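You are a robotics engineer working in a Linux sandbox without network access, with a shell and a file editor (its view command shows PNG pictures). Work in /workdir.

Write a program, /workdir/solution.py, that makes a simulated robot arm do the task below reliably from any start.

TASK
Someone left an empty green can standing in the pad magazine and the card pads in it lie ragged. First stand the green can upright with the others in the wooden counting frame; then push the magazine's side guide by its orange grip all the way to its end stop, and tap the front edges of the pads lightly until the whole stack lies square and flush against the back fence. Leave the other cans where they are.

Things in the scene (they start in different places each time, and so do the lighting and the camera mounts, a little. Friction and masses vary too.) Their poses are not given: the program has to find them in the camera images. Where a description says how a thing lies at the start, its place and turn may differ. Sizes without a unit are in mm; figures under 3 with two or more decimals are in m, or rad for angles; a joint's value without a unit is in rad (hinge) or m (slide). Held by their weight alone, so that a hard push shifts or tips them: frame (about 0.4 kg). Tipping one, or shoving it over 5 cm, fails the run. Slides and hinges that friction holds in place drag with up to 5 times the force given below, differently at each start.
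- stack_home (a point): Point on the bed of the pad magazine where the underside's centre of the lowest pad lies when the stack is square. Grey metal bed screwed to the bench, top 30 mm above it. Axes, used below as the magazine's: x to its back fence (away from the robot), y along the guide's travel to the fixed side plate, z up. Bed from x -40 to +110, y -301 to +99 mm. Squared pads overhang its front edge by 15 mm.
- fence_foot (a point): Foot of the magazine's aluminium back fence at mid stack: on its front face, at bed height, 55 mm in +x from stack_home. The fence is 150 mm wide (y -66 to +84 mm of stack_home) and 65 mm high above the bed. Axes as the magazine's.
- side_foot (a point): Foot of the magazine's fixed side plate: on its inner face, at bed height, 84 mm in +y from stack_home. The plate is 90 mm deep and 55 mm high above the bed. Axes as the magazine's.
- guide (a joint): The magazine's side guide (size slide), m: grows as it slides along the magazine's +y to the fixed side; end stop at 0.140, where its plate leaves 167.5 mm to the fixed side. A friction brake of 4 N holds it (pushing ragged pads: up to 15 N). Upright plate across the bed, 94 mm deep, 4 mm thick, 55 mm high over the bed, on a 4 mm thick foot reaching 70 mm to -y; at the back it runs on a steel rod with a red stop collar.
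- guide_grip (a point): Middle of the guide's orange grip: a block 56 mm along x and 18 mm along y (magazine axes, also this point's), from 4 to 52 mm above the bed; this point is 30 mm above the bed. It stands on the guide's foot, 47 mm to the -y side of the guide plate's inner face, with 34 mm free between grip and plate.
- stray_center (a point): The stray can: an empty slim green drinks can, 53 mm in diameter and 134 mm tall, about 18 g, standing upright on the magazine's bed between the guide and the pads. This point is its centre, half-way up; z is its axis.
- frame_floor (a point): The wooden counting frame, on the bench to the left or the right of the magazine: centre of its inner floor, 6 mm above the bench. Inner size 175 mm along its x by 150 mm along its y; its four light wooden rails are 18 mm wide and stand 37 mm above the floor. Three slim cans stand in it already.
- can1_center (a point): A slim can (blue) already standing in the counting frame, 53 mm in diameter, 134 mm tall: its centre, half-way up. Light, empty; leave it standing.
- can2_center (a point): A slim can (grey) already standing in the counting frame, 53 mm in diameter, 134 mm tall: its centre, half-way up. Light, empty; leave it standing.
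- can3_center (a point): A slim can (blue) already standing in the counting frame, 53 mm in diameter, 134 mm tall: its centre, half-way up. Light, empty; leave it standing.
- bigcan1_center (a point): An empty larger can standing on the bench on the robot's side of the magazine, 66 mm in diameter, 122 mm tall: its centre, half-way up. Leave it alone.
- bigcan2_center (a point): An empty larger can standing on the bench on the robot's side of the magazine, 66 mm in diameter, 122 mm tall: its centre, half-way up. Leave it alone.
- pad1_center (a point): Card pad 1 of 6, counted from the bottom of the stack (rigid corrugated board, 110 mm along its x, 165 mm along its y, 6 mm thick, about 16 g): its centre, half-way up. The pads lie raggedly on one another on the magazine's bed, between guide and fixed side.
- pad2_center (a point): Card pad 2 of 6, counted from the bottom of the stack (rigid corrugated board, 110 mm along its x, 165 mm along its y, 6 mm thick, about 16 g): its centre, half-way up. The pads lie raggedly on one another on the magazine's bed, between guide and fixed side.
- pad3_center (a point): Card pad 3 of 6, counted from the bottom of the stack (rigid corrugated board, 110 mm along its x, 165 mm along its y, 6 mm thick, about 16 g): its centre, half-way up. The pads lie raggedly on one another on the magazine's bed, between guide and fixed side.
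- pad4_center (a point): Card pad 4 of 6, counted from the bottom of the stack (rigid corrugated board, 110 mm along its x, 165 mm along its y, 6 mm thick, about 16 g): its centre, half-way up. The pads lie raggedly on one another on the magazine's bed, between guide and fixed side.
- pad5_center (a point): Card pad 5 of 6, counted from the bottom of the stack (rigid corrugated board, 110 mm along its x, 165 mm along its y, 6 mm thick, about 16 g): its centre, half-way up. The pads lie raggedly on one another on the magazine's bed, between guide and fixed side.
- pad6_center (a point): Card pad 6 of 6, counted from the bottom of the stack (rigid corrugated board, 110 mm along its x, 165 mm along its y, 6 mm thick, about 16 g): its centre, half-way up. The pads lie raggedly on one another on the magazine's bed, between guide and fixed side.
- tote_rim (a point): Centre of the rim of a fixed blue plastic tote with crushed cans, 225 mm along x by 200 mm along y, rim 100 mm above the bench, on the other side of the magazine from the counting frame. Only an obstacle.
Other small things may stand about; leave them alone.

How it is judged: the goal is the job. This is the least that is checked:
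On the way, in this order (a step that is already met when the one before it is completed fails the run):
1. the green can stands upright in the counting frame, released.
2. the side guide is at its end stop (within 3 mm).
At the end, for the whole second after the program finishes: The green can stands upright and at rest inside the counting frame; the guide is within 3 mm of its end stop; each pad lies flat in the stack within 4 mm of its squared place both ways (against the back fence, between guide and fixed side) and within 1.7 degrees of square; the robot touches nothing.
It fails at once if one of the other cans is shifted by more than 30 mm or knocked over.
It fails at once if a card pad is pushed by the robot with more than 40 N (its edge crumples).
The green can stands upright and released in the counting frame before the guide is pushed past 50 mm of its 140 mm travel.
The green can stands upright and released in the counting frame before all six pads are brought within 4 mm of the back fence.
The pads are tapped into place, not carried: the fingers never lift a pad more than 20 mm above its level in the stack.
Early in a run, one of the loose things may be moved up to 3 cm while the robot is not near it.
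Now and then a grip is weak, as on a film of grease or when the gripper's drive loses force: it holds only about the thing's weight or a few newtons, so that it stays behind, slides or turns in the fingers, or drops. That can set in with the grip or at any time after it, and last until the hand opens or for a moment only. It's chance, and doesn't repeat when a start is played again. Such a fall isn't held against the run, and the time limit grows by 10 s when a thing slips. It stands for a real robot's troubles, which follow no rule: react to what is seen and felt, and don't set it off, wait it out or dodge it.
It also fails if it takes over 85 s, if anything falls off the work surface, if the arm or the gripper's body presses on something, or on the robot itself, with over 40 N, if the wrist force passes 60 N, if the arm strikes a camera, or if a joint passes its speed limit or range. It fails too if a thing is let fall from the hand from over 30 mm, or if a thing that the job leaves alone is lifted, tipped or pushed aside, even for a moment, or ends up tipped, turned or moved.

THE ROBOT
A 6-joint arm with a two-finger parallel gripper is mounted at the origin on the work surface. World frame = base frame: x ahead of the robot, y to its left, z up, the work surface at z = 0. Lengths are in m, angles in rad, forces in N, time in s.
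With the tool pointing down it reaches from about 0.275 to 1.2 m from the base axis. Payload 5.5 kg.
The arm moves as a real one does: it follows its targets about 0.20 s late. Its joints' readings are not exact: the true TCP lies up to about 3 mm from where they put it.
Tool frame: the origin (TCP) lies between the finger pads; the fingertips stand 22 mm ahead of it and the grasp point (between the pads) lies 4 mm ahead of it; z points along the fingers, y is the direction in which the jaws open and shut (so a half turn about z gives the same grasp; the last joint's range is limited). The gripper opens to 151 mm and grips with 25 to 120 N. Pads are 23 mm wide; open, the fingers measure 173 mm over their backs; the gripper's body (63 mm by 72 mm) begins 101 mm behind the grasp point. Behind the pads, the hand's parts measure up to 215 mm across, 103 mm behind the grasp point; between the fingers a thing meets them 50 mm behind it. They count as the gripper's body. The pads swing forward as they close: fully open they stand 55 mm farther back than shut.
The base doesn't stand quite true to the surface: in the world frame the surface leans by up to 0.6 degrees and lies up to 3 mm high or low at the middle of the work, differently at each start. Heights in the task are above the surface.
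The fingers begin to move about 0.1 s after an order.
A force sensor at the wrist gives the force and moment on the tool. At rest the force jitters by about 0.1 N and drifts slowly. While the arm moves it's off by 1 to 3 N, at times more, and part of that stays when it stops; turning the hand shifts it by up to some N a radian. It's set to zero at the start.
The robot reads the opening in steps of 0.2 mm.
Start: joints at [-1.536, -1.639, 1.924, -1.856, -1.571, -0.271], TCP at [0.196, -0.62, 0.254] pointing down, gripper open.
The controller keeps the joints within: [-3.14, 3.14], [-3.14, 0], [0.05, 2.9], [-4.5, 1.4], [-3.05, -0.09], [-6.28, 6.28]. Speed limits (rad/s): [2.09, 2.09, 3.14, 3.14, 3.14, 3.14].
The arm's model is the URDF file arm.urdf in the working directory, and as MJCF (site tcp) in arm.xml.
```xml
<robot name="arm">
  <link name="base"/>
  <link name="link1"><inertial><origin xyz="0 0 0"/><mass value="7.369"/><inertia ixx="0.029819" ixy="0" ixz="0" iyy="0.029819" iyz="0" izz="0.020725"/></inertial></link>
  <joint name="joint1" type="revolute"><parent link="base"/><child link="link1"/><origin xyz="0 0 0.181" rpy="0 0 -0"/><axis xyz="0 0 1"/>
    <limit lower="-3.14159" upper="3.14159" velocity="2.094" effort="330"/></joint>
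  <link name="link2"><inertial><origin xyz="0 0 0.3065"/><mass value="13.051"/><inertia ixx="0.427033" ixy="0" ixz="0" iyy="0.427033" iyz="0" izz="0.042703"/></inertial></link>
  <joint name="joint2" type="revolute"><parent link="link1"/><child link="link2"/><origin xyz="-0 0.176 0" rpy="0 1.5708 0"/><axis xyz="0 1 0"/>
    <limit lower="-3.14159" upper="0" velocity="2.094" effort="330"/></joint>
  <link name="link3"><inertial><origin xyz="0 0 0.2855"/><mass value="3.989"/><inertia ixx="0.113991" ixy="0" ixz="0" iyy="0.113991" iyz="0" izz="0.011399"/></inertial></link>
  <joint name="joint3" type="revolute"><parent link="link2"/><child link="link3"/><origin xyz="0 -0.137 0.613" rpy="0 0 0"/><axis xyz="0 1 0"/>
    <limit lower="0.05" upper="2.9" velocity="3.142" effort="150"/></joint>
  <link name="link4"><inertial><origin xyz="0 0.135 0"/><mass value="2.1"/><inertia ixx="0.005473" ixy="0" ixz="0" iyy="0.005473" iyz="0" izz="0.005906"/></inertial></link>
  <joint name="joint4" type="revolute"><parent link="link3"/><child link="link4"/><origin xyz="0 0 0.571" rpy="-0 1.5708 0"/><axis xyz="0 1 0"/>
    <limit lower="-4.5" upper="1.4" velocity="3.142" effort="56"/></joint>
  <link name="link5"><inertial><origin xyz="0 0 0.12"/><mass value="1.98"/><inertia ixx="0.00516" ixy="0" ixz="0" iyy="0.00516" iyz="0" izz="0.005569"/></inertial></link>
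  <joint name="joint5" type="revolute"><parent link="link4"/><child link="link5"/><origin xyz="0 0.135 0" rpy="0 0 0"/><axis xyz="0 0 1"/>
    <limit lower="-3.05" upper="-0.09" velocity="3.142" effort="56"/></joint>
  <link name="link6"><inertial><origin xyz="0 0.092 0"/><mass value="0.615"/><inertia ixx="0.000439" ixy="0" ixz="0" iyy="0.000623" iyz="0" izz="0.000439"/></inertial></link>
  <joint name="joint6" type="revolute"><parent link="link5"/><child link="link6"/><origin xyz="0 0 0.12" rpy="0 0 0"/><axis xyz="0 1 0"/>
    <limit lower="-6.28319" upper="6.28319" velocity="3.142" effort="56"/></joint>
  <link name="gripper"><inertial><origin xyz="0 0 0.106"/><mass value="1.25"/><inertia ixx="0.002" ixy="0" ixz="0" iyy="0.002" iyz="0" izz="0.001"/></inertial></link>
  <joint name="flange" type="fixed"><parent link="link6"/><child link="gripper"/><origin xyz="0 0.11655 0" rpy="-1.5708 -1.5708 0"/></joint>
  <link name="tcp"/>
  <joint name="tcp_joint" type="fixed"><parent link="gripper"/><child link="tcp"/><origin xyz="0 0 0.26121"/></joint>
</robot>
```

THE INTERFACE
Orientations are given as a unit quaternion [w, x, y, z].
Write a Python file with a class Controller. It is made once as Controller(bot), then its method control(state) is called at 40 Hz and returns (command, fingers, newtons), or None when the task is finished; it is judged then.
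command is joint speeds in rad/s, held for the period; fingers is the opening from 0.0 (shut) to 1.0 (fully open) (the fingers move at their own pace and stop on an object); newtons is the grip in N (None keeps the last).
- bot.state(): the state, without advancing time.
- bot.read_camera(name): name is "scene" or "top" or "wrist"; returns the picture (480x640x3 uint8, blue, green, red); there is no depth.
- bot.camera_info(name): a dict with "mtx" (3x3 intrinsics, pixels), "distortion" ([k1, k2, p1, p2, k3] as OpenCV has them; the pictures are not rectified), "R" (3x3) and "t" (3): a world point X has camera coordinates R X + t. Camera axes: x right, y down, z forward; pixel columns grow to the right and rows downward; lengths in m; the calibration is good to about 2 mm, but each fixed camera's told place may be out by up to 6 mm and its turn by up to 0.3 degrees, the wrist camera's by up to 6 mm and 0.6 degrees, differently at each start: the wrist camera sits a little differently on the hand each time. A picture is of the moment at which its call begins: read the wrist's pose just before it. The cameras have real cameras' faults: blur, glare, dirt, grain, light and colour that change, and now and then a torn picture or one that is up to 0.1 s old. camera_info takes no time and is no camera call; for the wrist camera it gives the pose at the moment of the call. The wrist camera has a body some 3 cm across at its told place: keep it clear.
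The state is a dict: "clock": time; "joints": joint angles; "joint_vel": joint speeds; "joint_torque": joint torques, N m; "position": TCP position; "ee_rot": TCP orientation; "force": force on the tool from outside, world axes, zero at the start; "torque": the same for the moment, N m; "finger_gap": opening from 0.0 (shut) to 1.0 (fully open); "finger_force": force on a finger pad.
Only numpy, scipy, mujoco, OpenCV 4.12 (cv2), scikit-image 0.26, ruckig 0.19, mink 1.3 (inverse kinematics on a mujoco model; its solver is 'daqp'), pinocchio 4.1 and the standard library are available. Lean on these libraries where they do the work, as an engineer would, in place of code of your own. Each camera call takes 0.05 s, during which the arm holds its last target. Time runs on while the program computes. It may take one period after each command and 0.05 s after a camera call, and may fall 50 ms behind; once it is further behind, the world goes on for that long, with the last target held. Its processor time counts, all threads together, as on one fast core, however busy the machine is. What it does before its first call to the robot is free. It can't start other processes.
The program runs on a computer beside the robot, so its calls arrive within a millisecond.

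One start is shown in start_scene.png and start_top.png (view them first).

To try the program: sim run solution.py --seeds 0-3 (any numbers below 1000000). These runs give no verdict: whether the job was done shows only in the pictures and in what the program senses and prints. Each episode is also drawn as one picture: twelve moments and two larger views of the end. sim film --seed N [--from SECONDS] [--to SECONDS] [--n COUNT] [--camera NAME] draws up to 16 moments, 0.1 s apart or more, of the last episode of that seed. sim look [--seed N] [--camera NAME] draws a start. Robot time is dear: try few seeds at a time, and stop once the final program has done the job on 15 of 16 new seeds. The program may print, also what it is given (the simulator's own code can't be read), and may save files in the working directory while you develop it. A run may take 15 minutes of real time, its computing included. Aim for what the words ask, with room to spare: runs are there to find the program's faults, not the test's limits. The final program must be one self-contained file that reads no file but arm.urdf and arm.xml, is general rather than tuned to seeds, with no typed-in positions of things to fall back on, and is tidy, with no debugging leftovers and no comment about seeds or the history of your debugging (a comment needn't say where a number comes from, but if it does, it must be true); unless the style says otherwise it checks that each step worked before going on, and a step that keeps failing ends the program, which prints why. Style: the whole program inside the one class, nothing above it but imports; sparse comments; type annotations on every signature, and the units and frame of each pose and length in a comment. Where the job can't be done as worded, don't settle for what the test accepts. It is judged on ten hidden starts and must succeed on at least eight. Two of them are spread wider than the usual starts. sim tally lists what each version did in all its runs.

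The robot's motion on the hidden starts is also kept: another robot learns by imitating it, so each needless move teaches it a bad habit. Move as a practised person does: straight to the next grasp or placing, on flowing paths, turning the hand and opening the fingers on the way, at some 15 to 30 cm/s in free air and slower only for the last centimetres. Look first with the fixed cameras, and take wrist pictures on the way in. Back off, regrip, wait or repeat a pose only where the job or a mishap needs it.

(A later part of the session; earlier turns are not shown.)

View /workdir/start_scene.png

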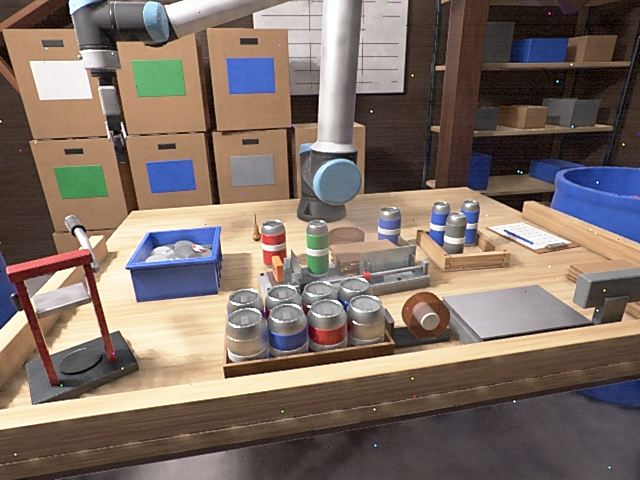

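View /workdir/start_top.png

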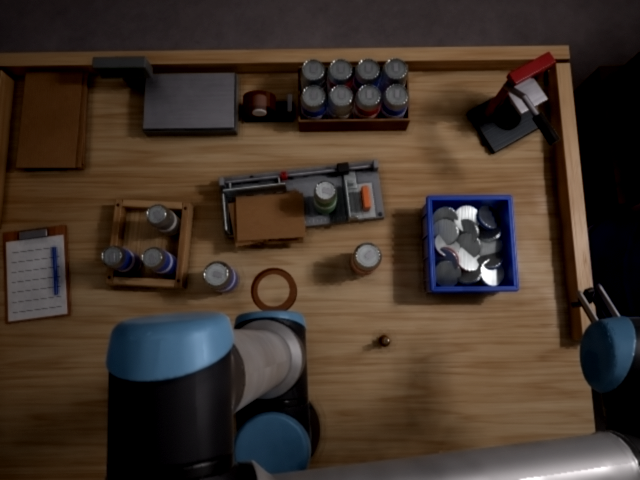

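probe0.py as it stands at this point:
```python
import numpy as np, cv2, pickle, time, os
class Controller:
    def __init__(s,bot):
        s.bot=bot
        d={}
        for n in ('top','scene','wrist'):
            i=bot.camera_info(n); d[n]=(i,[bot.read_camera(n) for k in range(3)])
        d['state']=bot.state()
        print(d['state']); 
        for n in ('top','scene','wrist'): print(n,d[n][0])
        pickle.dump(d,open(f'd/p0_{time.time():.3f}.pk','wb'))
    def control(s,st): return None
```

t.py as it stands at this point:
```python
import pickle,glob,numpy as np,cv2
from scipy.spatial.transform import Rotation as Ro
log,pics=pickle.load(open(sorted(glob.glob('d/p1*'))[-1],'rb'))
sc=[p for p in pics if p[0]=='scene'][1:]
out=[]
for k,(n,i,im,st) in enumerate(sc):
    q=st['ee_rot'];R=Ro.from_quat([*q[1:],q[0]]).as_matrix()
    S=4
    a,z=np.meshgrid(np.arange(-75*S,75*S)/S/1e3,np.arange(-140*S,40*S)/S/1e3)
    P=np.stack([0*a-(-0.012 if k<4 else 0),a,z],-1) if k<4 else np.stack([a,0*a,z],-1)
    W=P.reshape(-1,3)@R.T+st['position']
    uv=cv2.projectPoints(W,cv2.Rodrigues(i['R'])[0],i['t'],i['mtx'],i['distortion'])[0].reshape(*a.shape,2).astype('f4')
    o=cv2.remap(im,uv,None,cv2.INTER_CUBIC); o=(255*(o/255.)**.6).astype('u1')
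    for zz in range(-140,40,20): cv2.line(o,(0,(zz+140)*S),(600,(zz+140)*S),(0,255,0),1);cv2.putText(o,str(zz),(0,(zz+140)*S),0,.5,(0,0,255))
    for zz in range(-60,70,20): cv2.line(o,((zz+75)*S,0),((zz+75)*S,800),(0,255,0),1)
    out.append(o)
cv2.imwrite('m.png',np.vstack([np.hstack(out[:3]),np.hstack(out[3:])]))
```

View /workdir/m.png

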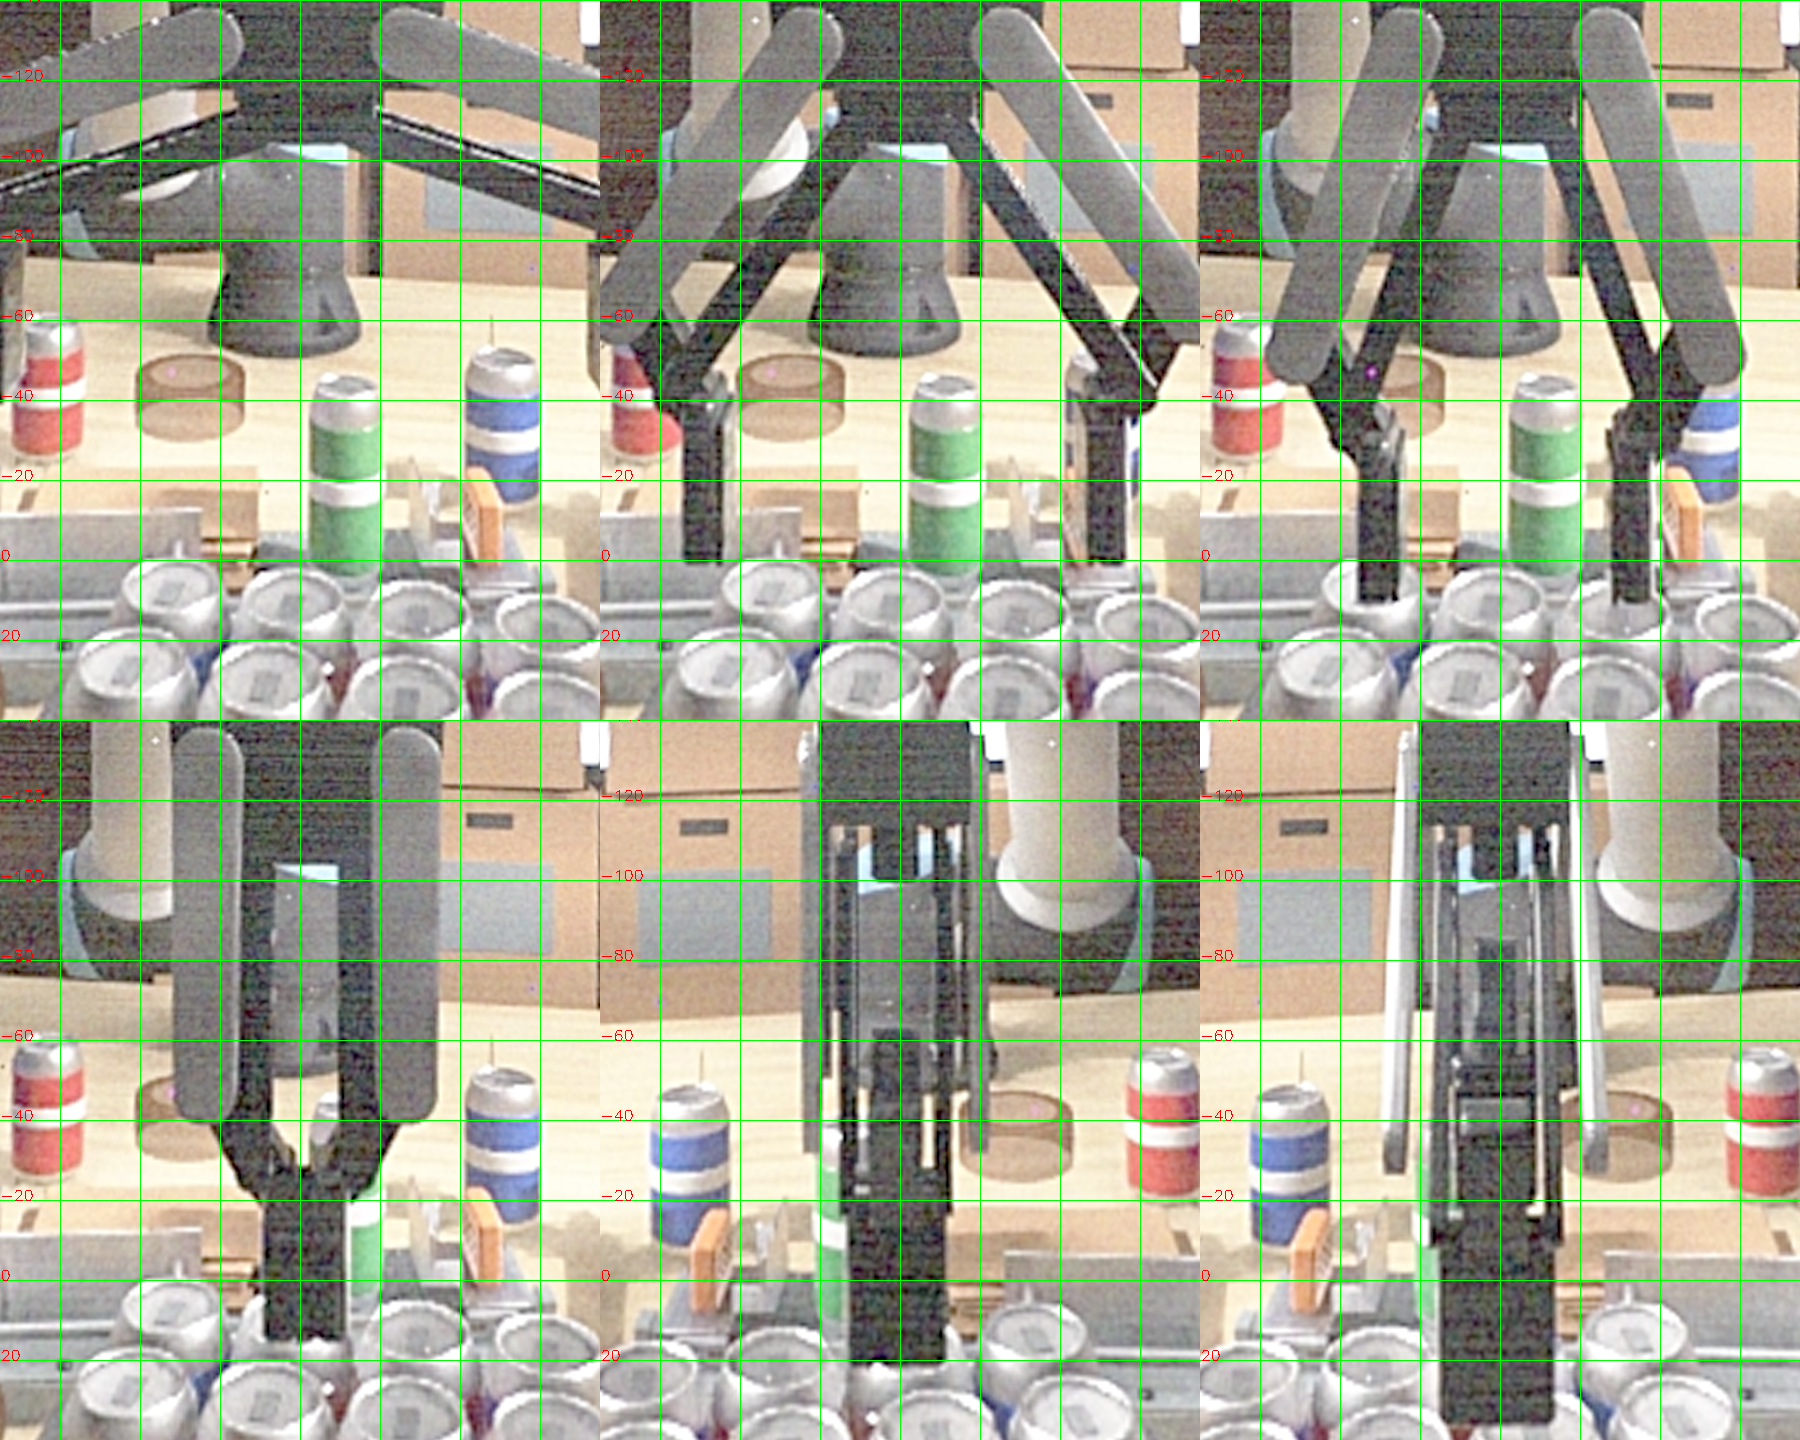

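```bash
cd /workdir; cat > probe0.py <<'E'
import numpy as np, cv2, pickle, time, os
class Controller:
    def __init__(s,bot):
        d={}
        for n in ('top','scene','wrist'):
            i=bot.camera_info(n); d[n]=(i,[bot.read_camera(n) for k in range(2)])
        d['state']=bot.state()
        f=f'd/p0_{abs(d["top"][0]["t"][0]):.6f}.pk'; print(f)
        pickle.dump(d,open(f,'wb'))
    def control(s,st): return None
E
rm d/p0*; sim run probe0.py --seeds 0-23 > o.txt; mkdir -p st; python - <<'E'
import re,shutil
t=open('o.txt').read()
for s,f in re.findall(r'seed (\d+): ran.*?(d/p0_\S+)',t,re.S): shutil.move(f,f'st/{s}.pk')
E
cat > t.py <<'E'
import pickle,glob,numpy as np,cv2
from scipy.spatial.transform import Rotation as Ro
np.set_printoptions(precision=4,suppress=True)
D=[pickle.load(open(f'st/{i}.pk','rb')) for i in range(24)]
for d in D:
    st=d['state'];q=st['ee_rot'];R=Ro.from_quat([*q[1:],q[0]]).as_matrix()
    c=[-d[n][0]['R'].T@d[n][0]['t'] for n in ('top','scene','wrist')]
    print(c[0],c[1],R.T@(c[2]-st['position']),(R.T@d['wrist'][0]['R'].T)[:,2],d['wrist'][0]['mtx'][0],st['position'])
def g(l,n): return np.vstack([np.hstack(l[i:i+n]) for i in range(0,len(l),n)])
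cv2.imwrite('m.png',g([d['top'][1][0][90:350,40:560] for d in D],4))
cv2.imwrite('m2.png',g([d['scene'][1][0][170:350,70:590] for d in D],4))
cv2.imwrite('m3.png',g([d['wrist'][1][0][270:] for d in D[:18]],3))
E
python t.py
```

View /workdir/m.png

View /workdir/m2.png

View /workdir/m3.png

```text
[ 0.1983 -0.1037  1.3363] [ 1.3982 -0.2737  0.484 ] [ 0.0947  0.0239 -0.2014] [-0.346   0.0002  0.9382] [461.42   0.   320.74] [ 0.1957 -0.6199  0.254 ]
[ 0.2083 -0.0749  1.3174] [ 1.3863 -0.25    0.4751] [ 0.0947  0.0239 -0.2014] [-0.346   0.0003  0.9382] [461.42   0.   320.74] [ 0.1957 -0.6199  0.254 ]
[ 0.1929 -0.1134  1.3156] [ 1.3698 -0.2481  0.477 ] [ 0.0947  0.0239 -0.2014] [-0.346   0.0003  0.9382] [461.42   0.   320.74] [ 0.1957 -0.6199  0.254 ]
[ 0.2108 -0.1117  1.3451] [ 1.3829 -0.2464  0.4843] [ 0.0947  0.0239 -0.2014] [-0.346   0.0002  0.9382] [461.42   0.   320.74] [ 0.1957 -0.6199  0.254 ]
[ 0.222  -0.1024  1.3436] [ 1.414  -0.2535  0.4696] [ 0.0947  0.0239 -0.2014] [-0.346   0.0002  0.9382] [461.42   0.   320.74] [ 0.1957 -0.6199  0.254 ]
[ 0.2015 -0.1081  1.3461] [ 1.4104 -0.2539  0.4766] [ 0.0947  0.0239 -0.2014] [-0.346   0.0003  0.9382] [461.42   0.   320.74] [ 0.1957 -0.6199  0.254 ]
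[ 0.2024 -0.0939  1.3179] [ 1.4037 -0.2439  0.4828] [ 0.0947  0.0239 -0.2014] [-0.346   0.0002  0.9382] [461.42   0.   320.74] [ 0.1957 -0.6199  0.254 ]
[ 0.1761 -0.1072  1.3241] [ 1.3712 -0.2683  0.462 ] [ 0.0947  0.0239 -0.2014] [-0.346   0.0003  0.9382] [461.42   0.   320.74] [ 0.1957 -0.6199  0.254 ]
[ 0.2021 -0.081   1.3505] [ 1.3992 -0.2316  0.473 ] [ 0.0947  0.0239 -0.2014] [-0.346   0.0002  0.9382] [461.42   0.   320.74] [ 0.1957 -0.6199  0.254 ]
[ 0.2211 -0.0966  1.3332] [ 1.3726 -0.2492  0.4794] [ 0.0947  0.0239 -0.2014] [-0.346   0.0002  0.9382] [461.42   0.   320.74] [ 0.1957 -0.6199  0.254 ]
[ 0.2029 -0.1084  1.3395] [ 1.4121 -0.2595  0.4543] [ 0.0947  0.0239 -0.2014] [-0.346   0.0003  0.9382] [461.42   0.   320.74] [ 0.1957 -0.6199  0.254 ]
[ 0.2035 -0.0906  1.3462] [ 1.3781 -0.2545  0.4919] [ 0.0947  0.0239 -0.2014] [-0.346   0.0003  0.9382] [461.42   0.   320.74] [ 0.1957 -0.6199  0.254 ]
[ 0.197  -0.0763  1.3208] [ 1.4073 -0.2386  0.4702] [ 0.0947  0.0239 -0.2014] [-0.346   0.0003  0.9382] [461.42   0.   320.74] [ 0.1957 -0.6199  0.254 ]
[ 0.2293 -0.0894  1.346 ] [ 1.3733 -0.24    0.4539] [ 0.0947  0.0239 -0.2013] [-0.346   0.0003  0.9382] [461.42   0.   320.74] [ 0.1957 -0.6199  0.254 ]
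[ 0.2205 -0.0762  1.3236] [ 1.3702 -0.2306  0.5003] [ 0.0947  0.0239 -0.2013] [-0.346   0.0002  0.9382] [461.42   0.   320.74] [ 0.1957 -0.6199  0.254 ]
[ 0.2247 -0.1182  1.3397] [ 1.379  -0.2639  0.4506] [ 0.0947  0.0239 -0.2014] [-0.346   0.0002  0.9382] [461.42   0.   320.74] [ 0.1957 -0.6199  0.254 ]
[ 0.1863 -0.0907  1.3174] [ 1.3853 -0.2361  0.47  ] [ 0.0947  0.0239 -0.2014] [-0.346   0.0003  0.9382] [461.42   0.   320.74] [ 0.1957 -0.6199  0.254 ]
[ 0.1987 -0.0782  1.345 ] [ 1.3802 -0.2525  0.463 ] [ 0.0947  0.0239 -0.2013] [-0.346   0.0002  0.9382] [461.42   0.   320.74] [ 0.1957 -0.6199  0.254 ]
[ 0.2172 -0.0926  1.3341] [ 1.4024 -0.2509  0.4963] [ 0.0947  0.0239 -0.2014] [-0.346   0.0003  0.9382] [461.42   0.   320.74] [ 0.1957 -0.6199  0.254 ]
[ 0.2115 -0.1015  1.3377] [ 1.4051 -0.2558  0.4771] [ 0.0947  0.0239 -0.2014] [-0.346   0.0003  0.9382] [461.42   0.   320.74] [ 0.1957 -0.6199  0.254 ]
[ 0.1885 -0.0709  1.3565] [ 1.3726 -0.2473  0.474 ] [ 0.0947  0.0239 -0.2014] [-0.346   0.0003  0.9382] [461.42   0.   320.74] [ 0.1957 -0.6199  0.254 ]
[ 0.2358 -0.0771  1.358 ] [ 1.4098 -0.2374  0.4689] [ 0.0947  0.0239 -0.2013] [-0.346   0.0002  0.9382] [461.42   0.   320.74] [ 0.1957 -0.6199  0.254 ]
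[ 0.1979 -0.1016  1.3277] [ 1.4094 -0.2429  0.4844] [ 0.0947  0.0239 -0.2014] [-0.346   0.0002  0.9382] [461.42   0.   320.74] [ 0.1957 -0.6199  0.254 ]
[ 0.1997 -0.1057  1.322 ] [ 1.399  -0.2579  0.4675] [ 0.0947  0.0239 -0.2013] [-0.346   0.0003  0.9382] [461.42   0.   320.74] [ 0.1957 -0.6199  0.254 ]
```

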